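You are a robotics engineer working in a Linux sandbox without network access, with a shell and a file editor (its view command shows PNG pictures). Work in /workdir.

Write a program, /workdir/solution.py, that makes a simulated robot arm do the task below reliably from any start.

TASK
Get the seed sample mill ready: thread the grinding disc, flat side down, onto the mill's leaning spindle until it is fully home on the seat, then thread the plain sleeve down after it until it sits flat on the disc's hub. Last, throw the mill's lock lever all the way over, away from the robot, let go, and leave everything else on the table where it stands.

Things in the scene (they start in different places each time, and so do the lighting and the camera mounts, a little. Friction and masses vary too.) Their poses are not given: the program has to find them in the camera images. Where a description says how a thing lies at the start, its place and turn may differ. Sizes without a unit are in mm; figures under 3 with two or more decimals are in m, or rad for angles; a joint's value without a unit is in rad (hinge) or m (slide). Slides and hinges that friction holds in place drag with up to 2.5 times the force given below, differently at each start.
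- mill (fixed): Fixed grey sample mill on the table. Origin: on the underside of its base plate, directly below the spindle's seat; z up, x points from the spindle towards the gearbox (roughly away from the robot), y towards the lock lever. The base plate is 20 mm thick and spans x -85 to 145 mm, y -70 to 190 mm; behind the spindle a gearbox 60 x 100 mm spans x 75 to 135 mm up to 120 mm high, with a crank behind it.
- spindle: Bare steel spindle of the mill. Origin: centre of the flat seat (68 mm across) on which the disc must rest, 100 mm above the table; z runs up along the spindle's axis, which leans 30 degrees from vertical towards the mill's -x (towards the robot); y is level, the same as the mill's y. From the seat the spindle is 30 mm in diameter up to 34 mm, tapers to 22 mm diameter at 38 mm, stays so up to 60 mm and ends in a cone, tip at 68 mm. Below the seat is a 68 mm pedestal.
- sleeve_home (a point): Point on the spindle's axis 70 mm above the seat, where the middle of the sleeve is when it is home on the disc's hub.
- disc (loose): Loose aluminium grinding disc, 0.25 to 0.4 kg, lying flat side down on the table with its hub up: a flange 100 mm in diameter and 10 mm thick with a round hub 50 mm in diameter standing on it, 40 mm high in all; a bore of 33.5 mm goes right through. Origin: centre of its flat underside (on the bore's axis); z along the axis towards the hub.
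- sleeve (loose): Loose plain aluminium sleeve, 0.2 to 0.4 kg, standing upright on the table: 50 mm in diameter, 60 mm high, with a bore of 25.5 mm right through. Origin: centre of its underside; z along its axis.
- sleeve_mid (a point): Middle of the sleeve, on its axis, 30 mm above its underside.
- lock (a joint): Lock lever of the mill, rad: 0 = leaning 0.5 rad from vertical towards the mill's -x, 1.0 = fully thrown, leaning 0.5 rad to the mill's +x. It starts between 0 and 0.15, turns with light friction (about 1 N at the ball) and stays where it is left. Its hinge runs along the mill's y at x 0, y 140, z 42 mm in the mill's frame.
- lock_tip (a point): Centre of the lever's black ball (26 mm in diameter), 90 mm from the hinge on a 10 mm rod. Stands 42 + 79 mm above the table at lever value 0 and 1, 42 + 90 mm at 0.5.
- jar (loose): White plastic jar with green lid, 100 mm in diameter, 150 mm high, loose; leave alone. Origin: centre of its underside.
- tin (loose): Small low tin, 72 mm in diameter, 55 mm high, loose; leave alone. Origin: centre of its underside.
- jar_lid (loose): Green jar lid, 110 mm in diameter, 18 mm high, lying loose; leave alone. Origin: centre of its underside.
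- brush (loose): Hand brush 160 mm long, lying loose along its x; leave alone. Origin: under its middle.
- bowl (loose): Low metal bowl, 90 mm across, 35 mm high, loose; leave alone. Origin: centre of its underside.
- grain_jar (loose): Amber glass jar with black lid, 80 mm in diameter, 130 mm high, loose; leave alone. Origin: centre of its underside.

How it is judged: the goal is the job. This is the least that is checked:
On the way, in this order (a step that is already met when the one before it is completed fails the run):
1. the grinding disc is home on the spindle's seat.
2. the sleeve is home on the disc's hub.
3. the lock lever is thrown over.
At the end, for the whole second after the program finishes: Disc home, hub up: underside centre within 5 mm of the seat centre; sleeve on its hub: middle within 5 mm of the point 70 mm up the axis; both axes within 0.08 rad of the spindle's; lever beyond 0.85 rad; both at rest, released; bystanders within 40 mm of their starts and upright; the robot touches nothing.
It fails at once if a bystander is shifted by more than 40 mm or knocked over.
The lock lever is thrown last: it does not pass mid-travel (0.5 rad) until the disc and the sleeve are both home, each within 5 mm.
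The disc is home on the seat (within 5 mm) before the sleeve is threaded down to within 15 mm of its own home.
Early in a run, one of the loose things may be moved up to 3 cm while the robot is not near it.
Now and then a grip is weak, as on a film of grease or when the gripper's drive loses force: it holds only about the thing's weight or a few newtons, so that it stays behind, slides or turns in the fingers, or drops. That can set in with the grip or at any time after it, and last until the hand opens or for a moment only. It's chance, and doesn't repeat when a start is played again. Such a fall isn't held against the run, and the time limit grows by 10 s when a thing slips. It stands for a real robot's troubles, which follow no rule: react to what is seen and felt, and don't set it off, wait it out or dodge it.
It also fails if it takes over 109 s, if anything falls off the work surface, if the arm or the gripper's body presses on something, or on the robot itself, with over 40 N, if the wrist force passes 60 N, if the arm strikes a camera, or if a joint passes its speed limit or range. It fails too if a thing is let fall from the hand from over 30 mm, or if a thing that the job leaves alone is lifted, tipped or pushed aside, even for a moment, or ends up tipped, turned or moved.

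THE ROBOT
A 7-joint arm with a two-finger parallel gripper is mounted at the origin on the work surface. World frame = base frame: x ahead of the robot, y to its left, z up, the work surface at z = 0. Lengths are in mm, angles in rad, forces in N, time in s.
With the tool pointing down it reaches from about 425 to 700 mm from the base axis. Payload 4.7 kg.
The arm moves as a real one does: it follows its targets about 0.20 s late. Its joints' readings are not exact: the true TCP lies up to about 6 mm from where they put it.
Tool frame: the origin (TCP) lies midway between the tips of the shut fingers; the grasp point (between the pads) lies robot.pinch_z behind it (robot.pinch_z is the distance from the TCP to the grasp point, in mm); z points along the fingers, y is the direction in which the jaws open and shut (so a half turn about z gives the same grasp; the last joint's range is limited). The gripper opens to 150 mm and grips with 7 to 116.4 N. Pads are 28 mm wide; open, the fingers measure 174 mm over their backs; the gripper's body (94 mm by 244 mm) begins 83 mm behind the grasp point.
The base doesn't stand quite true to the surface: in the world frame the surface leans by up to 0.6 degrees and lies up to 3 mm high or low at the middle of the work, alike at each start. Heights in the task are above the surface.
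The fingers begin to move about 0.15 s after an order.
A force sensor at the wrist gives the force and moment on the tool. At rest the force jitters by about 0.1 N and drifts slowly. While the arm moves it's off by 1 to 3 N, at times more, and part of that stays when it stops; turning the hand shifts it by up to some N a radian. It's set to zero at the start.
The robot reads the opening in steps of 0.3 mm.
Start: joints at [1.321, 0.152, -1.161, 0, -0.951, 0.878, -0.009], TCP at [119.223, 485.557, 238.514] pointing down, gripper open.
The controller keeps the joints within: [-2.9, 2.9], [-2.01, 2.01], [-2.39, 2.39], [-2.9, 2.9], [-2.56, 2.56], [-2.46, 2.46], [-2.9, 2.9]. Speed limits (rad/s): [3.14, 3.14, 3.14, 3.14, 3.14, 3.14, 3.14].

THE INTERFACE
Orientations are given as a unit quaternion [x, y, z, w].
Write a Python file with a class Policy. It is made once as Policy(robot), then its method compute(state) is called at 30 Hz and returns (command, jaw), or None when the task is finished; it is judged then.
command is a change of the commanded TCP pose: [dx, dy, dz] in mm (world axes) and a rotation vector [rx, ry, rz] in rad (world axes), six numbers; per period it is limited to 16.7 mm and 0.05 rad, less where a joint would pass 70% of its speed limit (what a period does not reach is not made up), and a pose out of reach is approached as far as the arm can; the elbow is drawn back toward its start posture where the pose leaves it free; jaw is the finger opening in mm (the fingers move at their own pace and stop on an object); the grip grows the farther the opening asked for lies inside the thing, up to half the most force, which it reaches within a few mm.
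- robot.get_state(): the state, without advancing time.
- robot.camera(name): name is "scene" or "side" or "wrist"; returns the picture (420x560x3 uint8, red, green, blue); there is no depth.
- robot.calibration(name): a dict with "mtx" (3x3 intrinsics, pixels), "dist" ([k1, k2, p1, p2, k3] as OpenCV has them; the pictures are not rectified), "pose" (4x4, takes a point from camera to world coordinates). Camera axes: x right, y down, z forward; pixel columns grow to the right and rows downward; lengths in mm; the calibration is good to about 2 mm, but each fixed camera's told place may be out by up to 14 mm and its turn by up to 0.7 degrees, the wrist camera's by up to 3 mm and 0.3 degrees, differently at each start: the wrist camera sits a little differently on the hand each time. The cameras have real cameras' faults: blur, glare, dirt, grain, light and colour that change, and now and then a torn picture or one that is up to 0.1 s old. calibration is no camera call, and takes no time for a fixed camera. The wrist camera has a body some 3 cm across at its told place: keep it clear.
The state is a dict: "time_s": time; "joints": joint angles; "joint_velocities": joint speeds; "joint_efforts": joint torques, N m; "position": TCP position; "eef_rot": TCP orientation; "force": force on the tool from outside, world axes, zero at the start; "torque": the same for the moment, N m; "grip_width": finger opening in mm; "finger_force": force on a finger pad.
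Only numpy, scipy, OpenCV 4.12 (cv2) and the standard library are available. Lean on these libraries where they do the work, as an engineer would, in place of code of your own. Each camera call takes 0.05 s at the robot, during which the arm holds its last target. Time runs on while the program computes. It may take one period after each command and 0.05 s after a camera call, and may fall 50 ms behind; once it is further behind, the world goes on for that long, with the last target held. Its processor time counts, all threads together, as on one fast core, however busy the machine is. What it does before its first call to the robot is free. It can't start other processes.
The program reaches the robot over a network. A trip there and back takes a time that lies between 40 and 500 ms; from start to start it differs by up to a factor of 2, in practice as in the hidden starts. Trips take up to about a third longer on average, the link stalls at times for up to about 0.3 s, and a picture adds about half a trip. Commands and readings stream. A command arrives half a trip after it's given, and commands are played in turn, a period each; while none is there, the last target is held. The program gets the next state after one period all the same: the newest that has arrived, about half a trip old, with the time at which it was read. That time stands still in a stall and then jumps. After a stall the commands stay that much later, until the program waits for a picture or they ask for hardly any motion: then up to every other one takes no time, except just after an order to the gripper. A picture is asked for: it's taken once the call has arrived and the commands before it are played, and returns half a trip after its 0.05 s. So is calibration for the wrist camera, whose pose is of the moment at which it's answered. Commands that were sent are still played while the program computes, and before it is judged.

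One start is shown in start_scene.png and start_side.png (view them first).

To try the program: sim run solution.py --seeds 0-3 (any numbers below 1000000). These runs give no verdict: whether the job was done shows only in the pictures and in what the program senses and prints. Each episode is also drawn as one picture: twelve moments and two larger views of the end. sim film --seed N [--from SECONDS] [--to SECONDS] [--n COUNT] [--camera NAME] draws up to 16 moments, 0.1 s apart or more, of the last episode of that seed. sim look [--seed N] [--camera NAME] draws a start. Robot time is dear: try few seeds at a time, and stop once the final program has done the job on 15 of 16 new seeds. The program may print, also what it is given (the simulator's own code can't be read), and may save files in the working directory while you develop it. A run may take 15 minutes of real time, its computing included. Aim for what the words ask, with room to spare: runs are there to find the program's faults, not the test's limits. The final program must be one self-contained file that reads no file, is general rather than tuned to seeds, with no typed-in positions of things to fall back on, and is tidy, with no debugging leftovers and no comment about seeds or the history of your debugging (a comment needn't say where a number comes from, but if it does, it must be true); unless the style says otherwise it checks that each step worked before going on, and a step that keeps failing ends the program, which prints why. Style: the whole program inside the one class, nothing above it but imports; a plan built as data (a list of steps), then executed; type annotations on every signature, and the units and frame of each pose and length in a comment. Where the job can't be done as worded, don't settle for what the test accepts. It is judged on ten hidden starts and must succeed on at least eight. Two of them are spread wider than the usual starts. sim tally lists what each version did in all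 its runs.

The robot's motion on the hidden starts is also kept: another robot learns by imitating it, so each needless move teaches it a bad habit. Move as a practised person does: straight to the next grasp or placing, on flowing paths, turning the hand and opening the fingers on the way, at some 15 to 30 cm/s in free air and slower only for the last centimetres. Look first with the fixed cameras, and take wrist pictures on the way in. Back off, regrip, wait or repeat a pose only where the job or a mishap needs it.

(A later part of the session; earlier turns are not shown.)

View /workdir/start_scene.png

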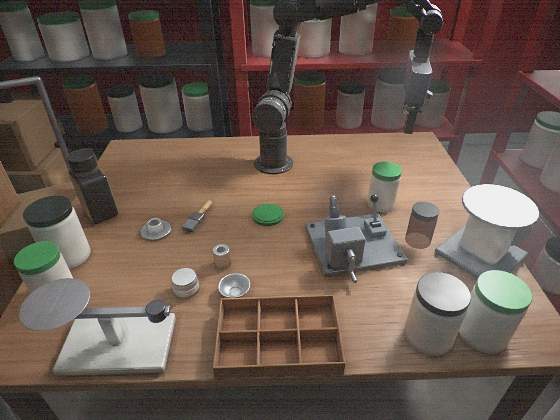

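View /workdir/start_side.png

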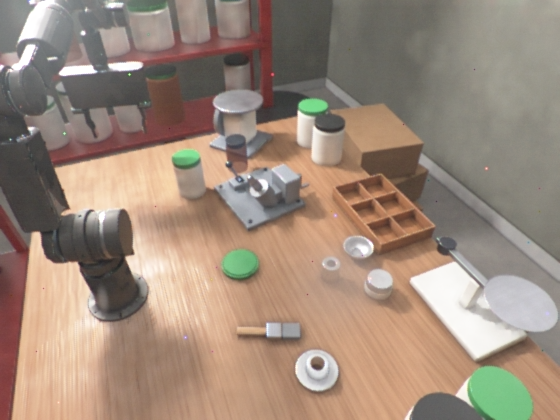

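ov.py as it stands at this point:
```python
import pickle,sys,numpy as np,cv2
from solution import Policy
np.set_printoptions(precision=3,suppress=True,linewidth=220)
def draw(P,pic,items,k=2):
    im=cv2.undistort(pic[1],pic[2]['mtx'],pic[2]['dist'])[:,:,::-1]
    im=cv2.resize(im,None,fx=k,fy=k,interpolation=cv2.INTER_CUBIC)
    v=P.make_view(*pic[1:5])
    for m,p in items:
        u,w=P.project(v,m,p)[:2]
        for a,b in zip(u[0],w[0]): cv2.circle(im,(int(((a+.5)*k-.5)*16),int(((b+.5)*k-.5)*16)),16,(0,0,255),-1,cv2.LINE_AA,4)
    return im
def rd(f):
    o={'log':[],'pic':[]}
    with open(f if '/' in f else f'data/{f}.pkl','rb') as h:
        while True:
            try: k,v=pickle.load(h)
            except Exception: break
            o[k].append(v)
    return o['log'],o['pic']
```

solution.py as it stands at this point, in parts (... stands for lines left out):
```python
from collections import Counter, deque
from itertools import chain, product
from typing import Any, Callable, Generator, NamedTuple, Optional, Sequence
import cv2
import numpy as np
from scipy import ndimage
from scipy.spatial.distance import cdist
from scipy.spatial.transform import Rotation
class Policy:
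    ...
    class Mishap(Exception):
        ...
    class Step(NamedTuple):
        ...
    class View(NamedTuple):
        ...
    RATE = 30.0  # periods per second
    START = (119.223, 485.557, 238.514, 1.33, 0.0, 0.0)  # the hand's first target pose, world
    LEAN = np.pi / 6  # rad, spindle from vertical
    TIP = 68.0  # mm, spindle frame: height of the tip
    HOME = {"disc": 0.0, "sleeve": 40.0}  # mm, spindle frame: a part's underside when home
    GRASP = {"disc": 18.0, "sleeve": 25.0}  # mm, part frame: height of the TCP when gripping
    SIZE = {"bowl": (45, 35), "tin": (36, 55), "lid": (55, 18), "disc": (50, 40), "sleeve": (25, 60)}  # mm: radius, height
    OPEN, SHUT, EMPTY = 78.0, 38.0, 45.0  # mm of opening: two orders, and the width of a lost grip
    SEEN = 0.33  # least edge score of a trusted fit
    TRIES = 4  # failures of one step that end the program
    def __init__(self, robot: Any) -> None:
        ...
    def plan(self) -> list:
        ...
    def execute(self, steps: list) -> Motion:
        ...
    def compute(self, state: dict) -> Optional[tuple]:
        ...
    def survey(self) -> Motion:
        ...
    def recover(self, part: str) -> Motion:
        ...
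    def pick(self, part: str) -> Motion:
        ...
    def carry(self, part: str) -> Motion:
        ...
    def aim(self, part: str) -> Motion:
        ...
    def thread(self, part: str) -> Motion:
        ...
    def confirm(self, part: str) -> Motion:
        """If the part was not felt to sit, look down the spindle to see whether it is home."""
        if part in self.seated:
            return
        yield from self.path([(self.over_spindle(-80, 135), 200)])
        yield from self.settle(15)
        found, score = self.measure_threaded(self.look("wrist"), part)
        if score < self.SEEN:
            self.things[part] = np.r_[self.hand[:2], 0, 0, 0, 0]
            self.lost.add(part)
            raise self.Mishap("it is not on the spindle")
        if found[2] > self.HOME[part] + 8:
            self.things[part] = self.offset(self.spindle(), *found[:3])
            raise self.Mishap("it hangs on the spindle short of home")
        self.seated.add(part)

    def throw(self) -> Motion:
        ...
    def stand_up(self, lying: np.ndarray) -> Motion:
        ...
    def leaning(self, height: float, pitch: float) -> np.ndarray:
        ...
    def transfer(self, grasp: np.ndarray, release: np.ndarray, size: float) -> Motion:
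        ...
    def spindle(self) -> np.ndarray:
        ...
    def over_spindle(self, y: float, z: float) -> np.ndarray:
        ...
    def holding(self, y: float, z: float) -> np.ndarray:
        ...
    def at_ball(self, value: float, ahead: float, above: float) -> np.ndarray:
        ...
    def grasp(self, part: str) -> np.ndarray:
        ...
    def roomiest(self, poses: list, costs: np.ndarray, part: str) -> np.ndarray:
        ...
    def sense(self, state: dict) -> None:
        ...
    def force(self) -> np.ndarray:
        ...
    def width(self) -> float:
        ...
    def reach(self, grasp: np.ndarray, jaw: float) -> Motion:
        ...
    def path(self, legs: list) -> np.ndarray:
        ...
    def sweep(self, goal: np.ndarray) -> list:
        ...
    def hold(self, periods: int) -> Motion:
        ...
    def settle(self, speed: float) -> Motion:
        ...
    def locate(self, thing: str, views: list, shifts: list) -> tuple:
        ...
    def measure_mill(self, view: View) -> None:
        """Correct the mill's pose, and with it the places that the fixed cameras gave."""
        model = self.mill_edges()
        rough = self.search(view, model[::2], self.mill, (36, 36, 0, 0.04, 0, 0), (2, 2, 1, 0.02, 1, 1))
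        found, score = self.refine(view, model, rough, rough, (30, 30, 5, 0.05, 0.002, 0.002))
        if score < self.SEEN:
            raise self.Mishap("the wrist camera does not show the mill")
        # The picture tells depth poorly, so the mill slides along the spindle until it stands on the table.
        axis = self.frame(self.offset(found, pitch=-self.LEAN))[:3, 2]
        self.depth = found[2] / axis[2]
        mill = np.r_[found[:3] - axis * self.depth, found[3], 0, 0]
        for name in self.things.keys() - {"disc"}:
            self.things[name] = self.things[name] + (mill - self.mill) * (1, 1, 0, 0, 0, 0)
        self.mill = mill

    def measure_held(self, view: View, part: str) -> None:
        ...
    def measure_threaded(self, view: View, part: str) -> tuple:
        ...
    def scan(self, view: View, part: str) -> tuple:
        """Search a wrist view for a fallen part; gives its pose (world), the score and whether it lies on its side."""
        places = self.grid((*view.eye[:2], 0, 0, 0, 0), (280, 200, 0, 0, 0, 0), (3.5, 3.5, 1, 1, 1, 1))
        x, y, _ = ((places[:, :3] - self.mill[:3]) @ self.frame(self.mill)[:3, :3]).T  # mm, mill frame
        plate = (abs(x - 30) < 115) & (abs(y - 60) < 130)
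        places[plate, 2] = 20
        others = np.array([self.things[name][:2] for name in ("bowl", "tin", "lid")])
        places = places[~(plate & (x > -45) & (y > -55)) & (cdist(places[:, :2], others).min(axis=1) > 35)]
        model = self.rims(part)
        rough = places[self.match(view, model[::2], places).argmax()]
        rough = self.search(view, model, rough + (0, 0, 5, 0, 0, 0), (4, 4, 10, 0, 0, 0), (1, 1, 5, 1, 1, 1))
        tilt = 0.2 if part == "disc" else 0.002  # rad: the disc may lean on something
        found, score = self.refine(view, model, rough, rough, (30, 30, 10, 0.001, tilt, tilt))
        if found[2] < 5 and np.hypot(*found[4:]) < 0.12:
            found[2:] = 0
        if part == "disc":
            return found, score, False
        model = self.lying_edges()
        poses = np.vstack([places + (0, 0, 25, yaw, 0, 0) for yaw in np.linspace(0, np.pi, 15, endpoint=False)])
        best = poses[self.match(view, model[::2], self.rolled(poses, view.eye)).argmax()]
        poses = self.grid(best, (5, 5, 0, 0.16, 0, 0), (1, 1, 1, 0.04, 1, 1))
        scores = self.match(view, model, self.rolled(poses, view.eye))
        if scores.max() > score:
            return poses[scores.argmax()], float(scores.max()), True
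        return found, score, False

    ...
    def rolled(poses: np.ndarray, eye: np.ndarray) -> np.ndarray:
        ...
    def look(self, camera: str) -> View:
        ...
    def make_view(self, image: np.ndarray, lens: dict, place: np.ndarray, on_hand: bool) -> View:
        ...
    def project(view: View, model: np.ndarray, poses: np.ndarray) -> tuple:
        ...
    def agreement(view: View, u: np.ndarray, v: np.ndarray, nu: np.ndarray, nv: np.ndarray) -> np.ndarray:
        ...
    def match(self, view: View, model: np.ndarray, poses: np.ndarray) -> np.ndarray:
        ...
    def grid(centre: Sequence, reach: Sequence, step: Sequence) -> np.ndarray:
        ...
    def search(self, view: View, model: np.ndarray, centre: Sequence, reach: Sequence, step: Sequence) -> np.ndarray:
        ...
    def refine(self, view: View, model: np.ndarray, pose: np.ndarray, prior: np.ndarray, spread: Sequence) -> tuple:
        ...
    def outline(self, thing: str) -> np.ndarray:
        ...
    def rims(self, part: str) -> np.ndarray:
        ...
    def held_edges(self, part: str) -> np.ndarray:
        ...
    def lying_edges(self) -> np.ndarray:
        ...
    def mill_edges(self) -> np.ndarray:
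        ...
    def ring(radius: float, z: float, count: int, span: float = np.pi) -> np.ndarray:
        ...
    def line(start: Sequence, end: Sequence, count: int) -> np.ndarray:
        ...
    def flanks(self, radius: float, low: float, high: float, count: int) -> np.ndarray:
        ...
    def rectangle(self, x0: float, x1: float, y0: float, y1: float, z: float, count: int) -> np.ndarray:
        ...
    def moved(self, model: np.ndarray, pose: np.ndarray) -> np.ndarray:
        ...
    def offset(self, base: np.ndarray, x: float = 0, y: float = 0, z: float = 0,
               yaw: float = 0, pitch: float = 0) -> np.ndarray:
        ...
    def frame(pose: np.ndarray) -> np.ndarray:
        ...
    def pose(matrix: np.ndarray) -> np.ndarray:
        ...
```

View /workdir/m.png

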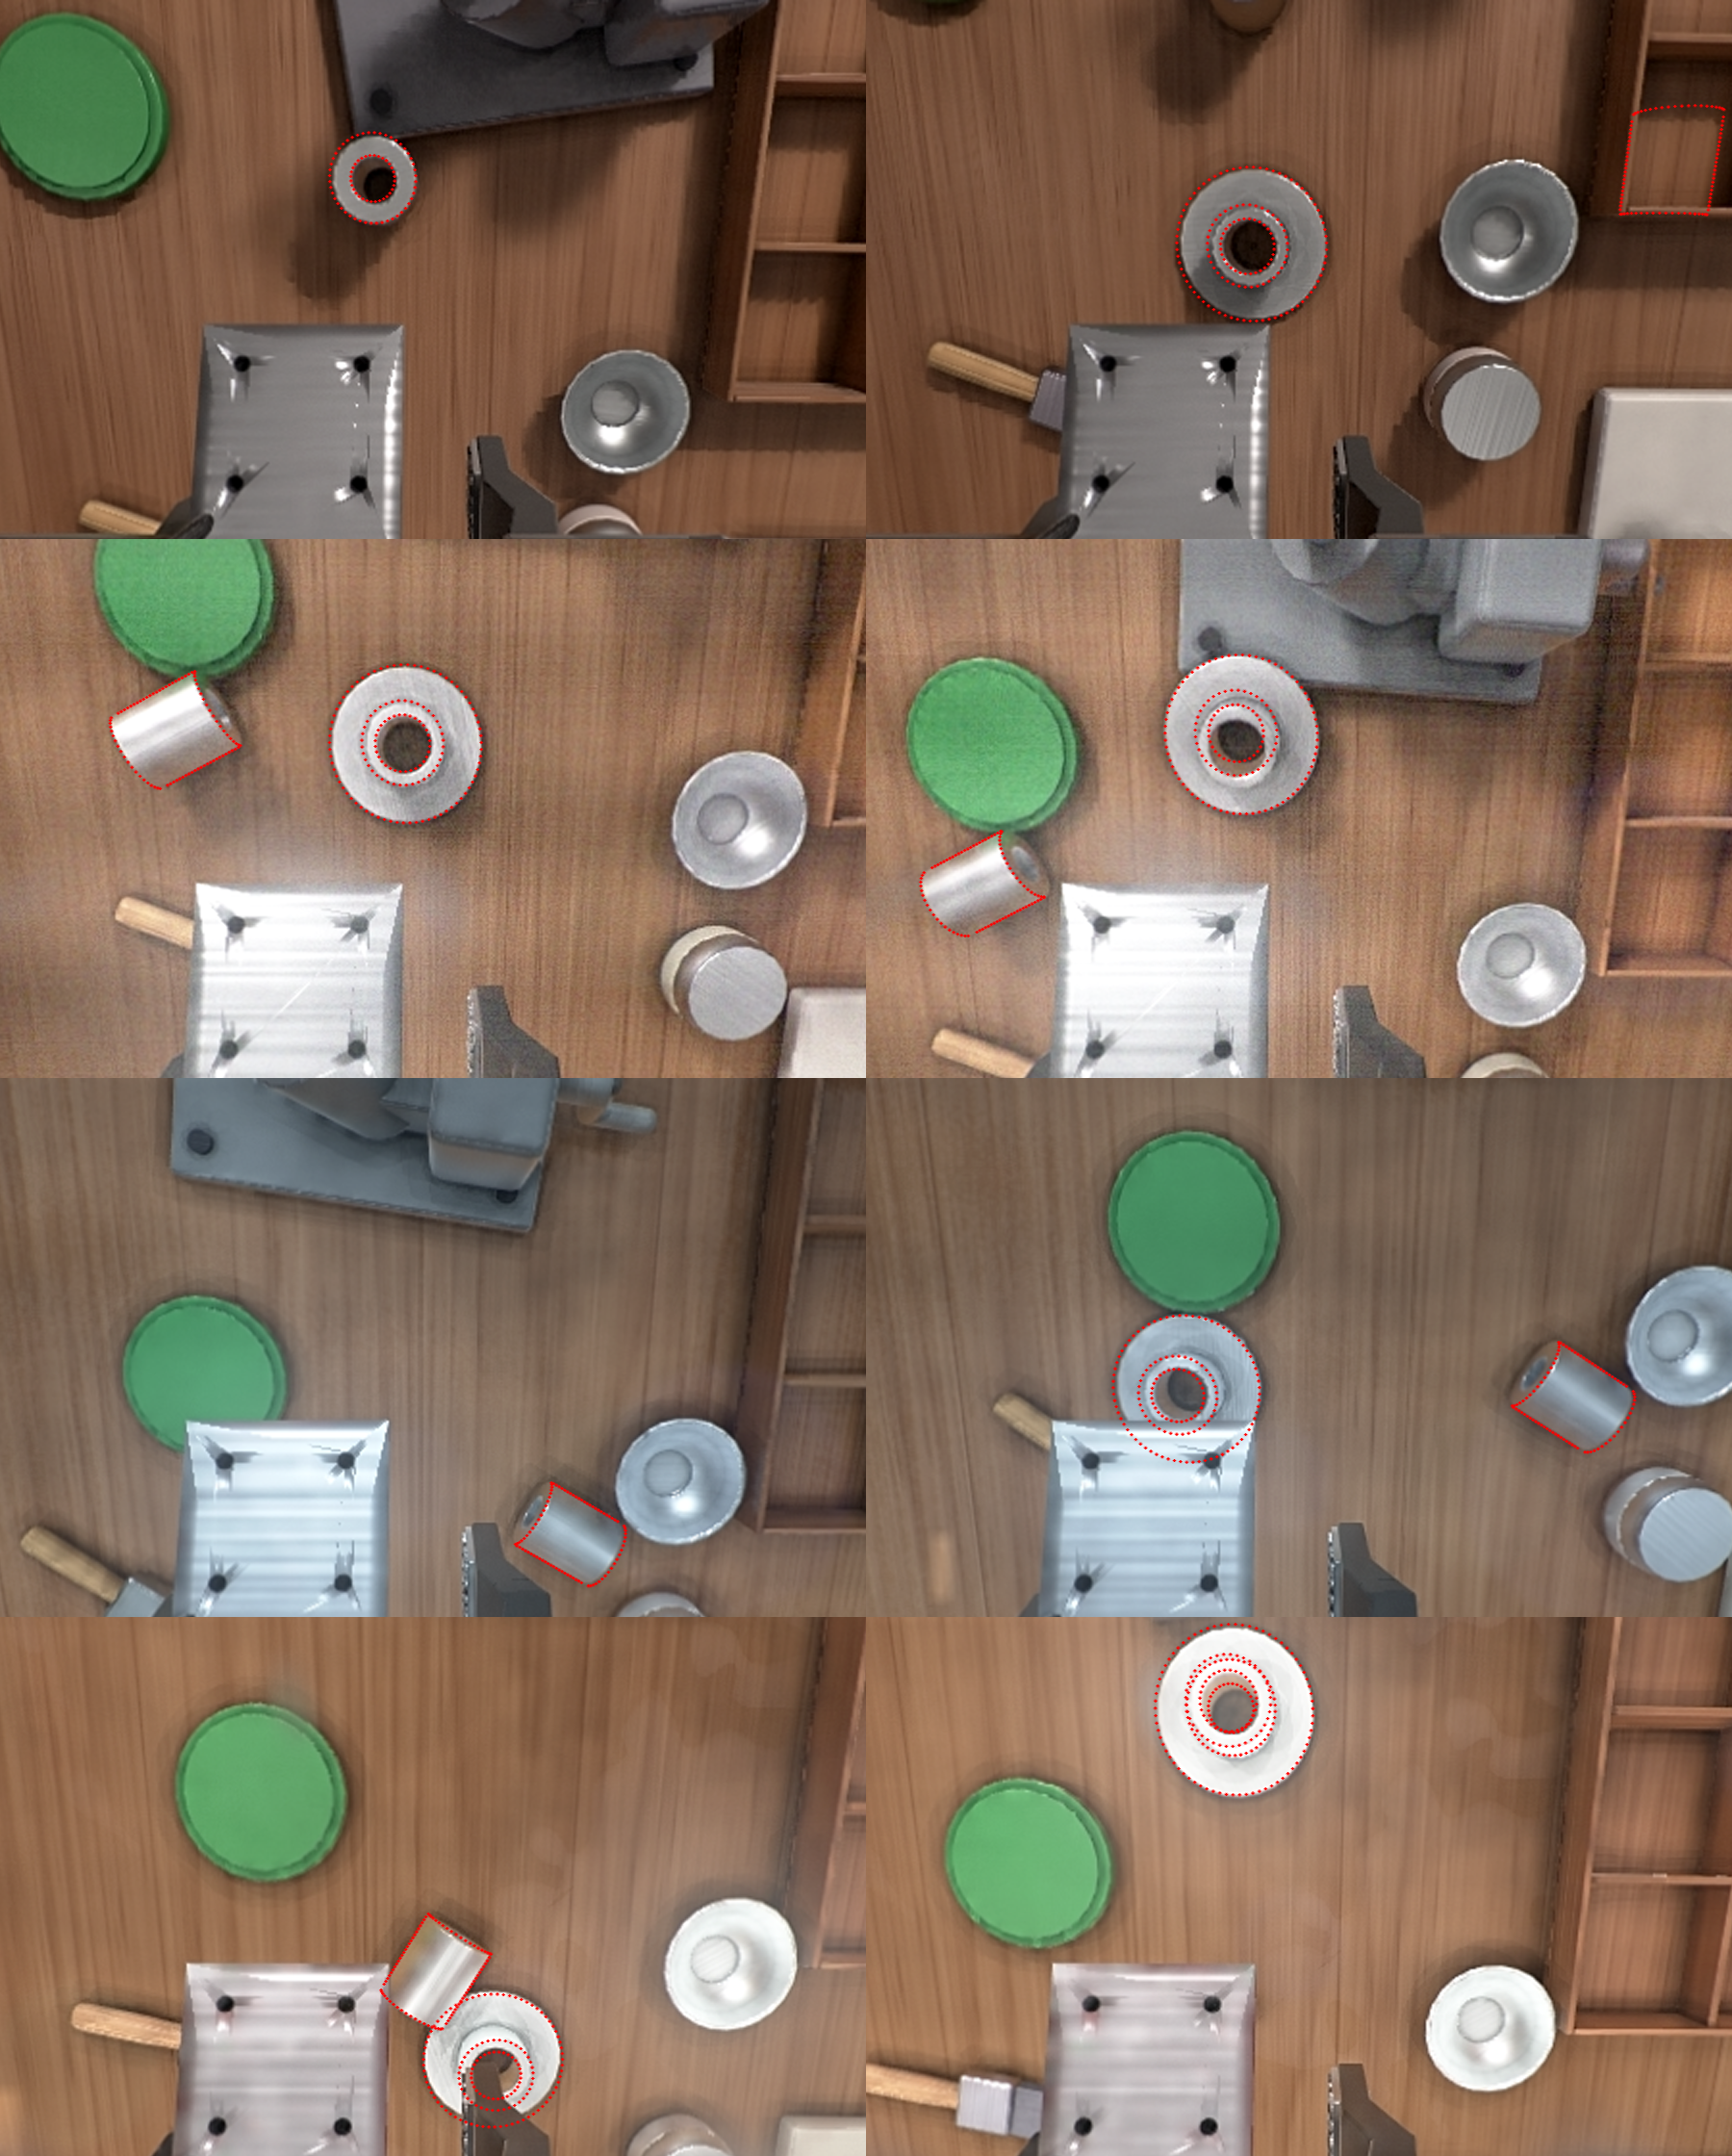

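```bash
cd /workdir; cat > ed.py <<'E'
s=open('solution.py').read()
def rep(a,b):
    global s
    assert s.count(a)==1,(s.count(a),a)
    s=s.replace(a,b); open('solution.py','w').write(s)
def block(a,b,new):
    global s
    i=s.index(a); j=s.index(b,i); s=s[:i]+new+s[j:]; open('solution.py','w').write(s)
E
python3 - <<'E'
from ed import *
rep('''        x, y, _ = ((places''','''        places = places[np.hypot(places[:, 0], places[:, 1]) < 730]  # within reach
        x, y, _ = ((places''')
block("        rough = self.search(view, model, rough + (0, 0, 5","        if found[2] < 5",'''        tilt = 0.3 if part == "disc" else 0.002  # rad: the disc may lean on something
        rough = self.search(view, model, rough + (0, 0, 5, 0, 0, 0), (4, 4, 10, 0, tilt, tilt), (1, 1, 5, 1, 0.1, 0.1))
        found, score = self.refine(view, model, rough, rough, (30, 30, 10, 0.001, tilt, tilt))
''')
rep('''        if score < self.SEEN:
            self.things[part] = np.r_[self.hand''','''        if score < self.SEEN + 0.17:  # the disc's hub alone looks somewhat like a sleeve
            self.things[part] = np.r_[self.hand''')
E
cat > inj_tail.py <<'E'

_Q=Policy
class Policy(_Q):
    FAULT=@@
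    over=None; n=0
    def carry(s,part):
        f=s.FAULT.get(part); first=f and f[0]!='thread' and s.FAULT.pop(part)
        for i,p in enumerate(super().carry(part)):
            if first:
                kind,k,n,d=f
                if i==(k if k>0 else 0): s.over=(s.width() if k>0 else 50.)+d; s.n=n; s.note('INJECT',part,f,p[:3])
            yield p
    def thread(s,part):
        f=s.FAULT.pop(part,None)
        for p in super().thread(part):
            if f and (s.target-s.holding(0,s.HOME[part]))[:3]@s.frame(s.target)[:3,2]<f[1]:
                s.over=s.width()+f[3]; s.n=f[2]; s.note('INJECT',part,f); f=None
            yield p
    def scan(s,*a):
        r=super().scan(*a); s.note('scan',*r); return r
    def transfer(s,*a):
        s.note('transfer',*a); yield from super().transfer(*a)
    def compute(s,st):
        r=super().compute(st)
        if r is not None and s.n>0:
            s.n-=1; return r[0],max(r[1],s.over)
        return r
E
cat > inj.sh <<'E'
#!/bin/bash
# seed, faults
(cat solution.py dev_tail.py; sed "s/@@/$2/" inj_tail.py) > dev_$1.py; sim run dev_$1.py --seeds $1 | tee -a out_inj.txt; rm dev_$1.py
E
chmod +x inj.sh
./inj.sh 6 "{'disc':('drop',42,8,3),'sleeve':('drop',50,8,3)}"; ./inj.sh 9 "{'disc':('stay',0,30,1.5),'sleeve':('thread',22,60,1.5)}"
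```

```text
seed 6: stopped at 7.05 s: the force at the wrist passed 60 N (7.05 s, 0.69 s of it while the program computed)
  peaks (forces smoothed over 0.04 s; joint_speed as a share of its limit): {'wrist_N': 61.47, 'joint_speed': 0.22}
  printed:
    data/r2491326450.pkl
    1.5 survey [568.   109.    -0.05] {'bowl': array([ 708., -144.]), 'tin': array([ 712., -256.]), 'lid': array([356.,  -8.]), 'disc': array([500., -96.]), 'sleeve': array([ 376., -344.])}
    5.3 pick [491.5  -95.66  -0.15   0.     0.     0.  ] 0.57
seed 6 drawn, picture: /workdir/pics/film_31_6.png
1 run
seed 9: ran (43.28 s, 0.87 s of it while the program computed)
  peaks (forces smoothed over 0.04 s; joint_speed as a share of its limit): {'wrist_N': 28.38, 'joint_speed': 0.38}
  printed:
    data/r2500423383.pkl
    1.5 survey [574.   105.     0.14] {'bowl': array([ 684., -132.]), 'tin': array([ 696., -288.]), 'lid': array([364.,  28.]), 'disc': array([ 580., -184.]), 'sleeve': array([ 452., -344.])}
    5.7 pick [ 573.63 -167.12   -0.16    0.     -0.      0.  ] 0.54
    7.8 INJECT disc ('stay', 0, 30, 1.5) [ 573.63 -167.12   17.91]
    carry disc: it slipped out of the fingers
    11.6 scan [ 571.89 -165.17  -12.1     0.      0.01    0.01] 0.75
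    11.6 scan [ 571.89 -165.17    0.      0.      0.      0.  ] 0.7498149871826172 False
    13.5 pick [ 571.63 -167.21   -0.15    0.     -0.      0.  ] 0.53
    18.6 measure_mill [582.84  98.92  -7.02   0.13   0.     0.  ] 0.51
    18.6 measure_held [ -0.75  -1.34 -24.69   0.     0.     0.  ] 0.48
    23.4 thread disc True end [-0.22 -0.09  1.5  -1.13  1.87  6.53 15.74] maxlat 4.7 ax on way 1.2 peak 18.8
    26.9 pick [ 452.35 -346.02   -0.05    0.      0.      0.  ] 0.67
    32.5 measure_held [ -0.2   -1.35 -24.65   0.     0.     0.  ] 0.56
    34.3 INJECT sleeve ('thread', 22, 60, 1.5)
    36.9 thread sleeve True end [-0.08  0.11 -2.31  0.28  1.01  7.35  3.67] maxlat 2.6 ax on way 0.4 peak 14.3
    41.7 lever [ -0.3  -12.31]
    Done: the disc and the sleeve are home and the lever is thrown.
seed 9 drawn, picture: /workdir/pics/film_32_9.png
1 run
```

```bash
cd /workdir; python3 -c "
from ov import *
P=Policy(None);log,p=rd('r2491326450')
for l in log:
  if 4.2<l[0]['time_s']<5.6 or l[0]['time_s']>6.6: print(l[0]['time_s'],l[1],l[2],l[0]['force'],round(l[0]['grip_width'],1),l[3])
print(p[2][5])
cv2.imwrite('m.png',draw(P,p[2],[(P.rims('disc'),np.array([[491.5,-95.66,0,0,0,0]]))],2))
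"
```

View /workdir/m.png

View /workdir/pics/film_31_6.png

```text
4.2333 [447.751 -72.031 181.885   1.509   0.      0.   ] [460.391  49.525 192.007   1.485  -0.002  -0.001] [0.688 0.906 3.14 ] 78.0 78.0
4.2583 [446.029 -80.894 181.135   1.511   0.      0.   ] [460.781  42.446 191.423   1.486  -0.002  -0.001] [0.392 0.767 3.499] 78.0 78.0
4.2833 [444.406 -89.248 180.429   1.513   0.      0.   ] [461.043  35.377 190.832   1.488  -0.002  -0.001] [1.045 1.851 2.874] 78.0 78.0
4.3167 [442.939 -96.8   179.79    1.515   0.      0.   ] [461.205  25.943 190.043   1.491  -0.002  -0.001] [0.387 0.845 3.428] 78.0 78.0
4.3583 [ 441.678 -103.289  179.241    1.517    0.       0.   ] [461.073  14.18  189.053   1.494  -0.002  -0.001] [0.992 1.822 3.648] 78.0 78.0
4.3833 [ 440.659 -108.532  178.798    1.518    0.       0.   ] [460.82    7.129 188.485   1.496  -0.002  -0.001] [0.848 1.463 3.601] 78.0 78.0
4.4167 [ 439.895 -112.464  178.466    1.519    0.       0.   ] [460.279  -2.24  187.729   1.498  -0.002  -0.001] [-0.422  1.637  2.645] 78.0 78.0
4.4667 [ 439.373 -115.15   178.238    1.52     0.       0.   ] [459.03  -16.243 186.612   1.502  -0.002  -0.002] [0.903 0.655 3.047] 78.0 78.0
4.5 [ 439.058 -116.772  178.101    1.52     0.       0.   ] [457.715 -25.554 185.851   1.504  -0.002  -0.001] [ 0.279 -0.269  3.053] 78.0 78.0
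4.5333 [ 438.899 -117.593  178.032    1.521    0.       0.   ] [456.267 -34.822 185.075   1.507  -0.002  -0.001] [-0.802  0.376  2.938] 78.0 78.0
4.5667 [ 438.838 -117.905  178.005    1.521    0.       0.   ] [454.832 -44.042 184.31    1.509  -0.002  -0.001] [0.361 0.11  3.461] 78.0 78.0
4.6 [ 438.826 -117.97   178.       1.521    0.       0.   ] [453.339 -53.161 183.567   1.511  -0.002  -0.001] [ 0.013 -0.361  3.367] 78.0 78.0
4.6333 [ 438.826 -117.97   178.       1.521    0.       0.   ] [451.775 -62.049 182.829   1.513  -0.002  -0.001] [-0.241  0.101  3.579] 78.0 78.0
4.6417 [ 438.826 -117.97   178.       1.521    0.       0.   ] [451.381 -64.243 182.658   1.514  -0.002  -0.001] [0.625 0.407 3.189] 78.0 78.0
4.6583 [ 438.826 -117.97   178.       1.521    0.       0.   ] [450.569 -68.559 182.294   1.515  -0.002  -0.001] [-0.313 -0.365  3.699] 78.0 78.0
4.6917 [ 438.826 -117.97   178.       1.521    0.       0.   ] [448.869 -76.994 181.581   1.516  -0.002  -0.001] [-0.153 -0.084  4.116] 78.0 78.0
4.75 [ 438.826 -117.97   178.       1.521    0.       0.   ] [445.8   -91.129 180.452   1.515  -0.002  -0.   ] [ 0.395 -0.171  3.439] 78.0 78.0
4.8 [ 438.826 -117.97   178.       1.521    0.       0.   ] [ 443.08  -102.643  179.706    1.51    -0.002    0.   ] [ 0.999 -0.311  3.371] 78.0 78.0
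4.8333 [ 438.826 -117.97   178.       1.521    0.       0.   ] [ 440.975 -110.691  179.305    1.508    0.006    0.002] [ 0.707 -2.217  2.301] 78.0 78.0
4.85 [ 438.826 -117.97   178.       1.521    0.       0.   ] [ 440.176 -113.485  179.241    1.508    0.008    0.002] [-1.821 -8.019  2.024] 78.0 78.0
4.8833 [ 438.826 -117.97   178.       1.521    0.       0.   ] [ 439.229 -116.189  179.221    1.509    0.006    0.003] [-0.093 -1.415  3.515] 78.0 78.0
4.9167 [ 438.826 -117.97   178.       1.521    0.       0.   ] [ 438.664 -117.69   178.933    1.51     0.006    0.003] [-0.163 -1.234  2.914] 78.0 78.0
4.95 [ 438.826 -117.97   178.       1.521    0.       0.   ] [ 438.512 -117.608  178.587    1.512    0.002    0.003] [-0.376 -0.983  2.989] 78.0 78.0
4.975 [ 438.961 -117.913  177.769    1.521   -0.       0.   ] [ 438.458 -116.867  177.991    1.522   -0.001    0.002] [-0.014 -0.264  2.697] 78.0 78.0
5.325 [ 439.255 -117.788  177.264    1.521   -0.       0.   ] [ 438.472 -116.884  177.991    1.522   -0.001    0.001] [-0.017  0.282  2.905] 78.0 78.0
5.3833 [ 439.837 -117.541  176.268    1.521   -0.       0.   ] [ 438.481 -116.944  177.997    1.522   -0.001    0.001] [-0.009  0.591  3.107] 78.0 78.0
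5.4167 [ 440.801 -117.133  174.619    1.521   -0.       0.   ] [ 438.494 -117.     177.998    1.522   -0.001    0.001] [-0.097  0.443  3.049] 78.0 78.0
5.45 [ 442.212 -116.536  172.204    1.521   -0.       0.   ] [ 438.486 -117.05   177.989    1.522   -0.001    0.001] [0.167 0.481 3.11 ] 78.0 78.0
5.4833 [ 444.094 -115.739  168.984    1.521   -0.       0.   ] [ 438.486 -117.102  177.978    1.522   -0.001    0.001] [0.201 0.428 3.184] 78.0 78.0
5.4833 [ 446.422 -114.753  165.       1.521   -0.       0.   ] [ 438.486 -117.102  177.978    1.522   -0.001    0.001] [0.201 0.428 3.184] 78.0 78.0
5.5083 [ 449.132 -113.605  160.361    1.521   -0.       0.   ] [ 438.484 -117.137  177.974    1.522   -0.001    0.001] [-0.062  0.405  3.165] 78.0 78.0
5.5417 [ 452.13  -112.336  155.231    1.521   -0.       0.   ] [ 438.482 -117.202  177.966    1.522   -0.001    0.001] [0.092 0.532 3.282] 78.0 78.0
5.5917 [ 455.311 -110.989  149.788    1.521   -0.       0.   ] [ 438.477 -117.255  177.953    1.522   -0.001    0.001] [0.069 0.586 3.384] 78.0 78.0
6.6333 [491.501 -95.659  22.004   1.521  -0.      0.   ] [491.197 -94.17   61.443   1.524  -0.001   0.   ] [-0.158 -0.277  2.393] 78.0 78.0
6.6833 [491.501 -95.659  20.731   1.521  -0.      0.   ] [491.376 -94.235  55.21    1.523  -0.001   0.001] [0.611 0.501 2.721] 78.0 78.0
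6.725 [491.501 -95.659  19.702   1.521  -0.      0.   ] [491.501 -94.105  50.34    1.524  -0.001   0.001] [0.475 1.179 2.672] 78.0 78.0
6.7583 [491.501 -95.659  18.931   1.521  -0.      0.   ] [491.548 -93.998  46.684   1.524  -0.001   0.001] [0.445 0.609 2.126] 78.0 78.0
6.775 [491.501 -95.659  18.404   1.521  -0.      0.   ] [491.57  -93.928  44.958   1.524  -0.001   0.001] [0.563 0.621 3.061] 78.0 78.0
6.8083 [491.501 -95.659  18.085   1.521  -0.      0.   ] [491.612 -93.792  41.702   1.524  -0.001   0.001] [0.788 0.466 3.604] 78.0 78.0
6.8583 [491.501 -95.659  17.924   1.521  -0.      0.   ] [491.725 -93.579  37.35    1.524  -0.001   0.001] [0.543 0.31  3.014] 78.0 78.0
6.8917 [491.501 -95.659  17.863   1.521  -0.      0.   ] [491.771 -93.591  35.98    1.524  -0.      0.001] [-2.113  1.558 22.7  ] 78.0 78.0
6.9167 [491.501 -95.659  17.851   1.521  -0.      0.   ] [491.887 -93.804  35.944   1.518   0.001   0.001] [-3.847  0.141 28.451] 78.0 78.0
6.95 [491.501 -95.659  17.851   1.521  -0.      0.   ] [491.946 -93.945  35.617   1.515   0.001   0.001] [-5.26   2.143 45.389] 78.0 78.0
[ 438.458 -116.867  177.991    1.522   -0.001    0.002]
```

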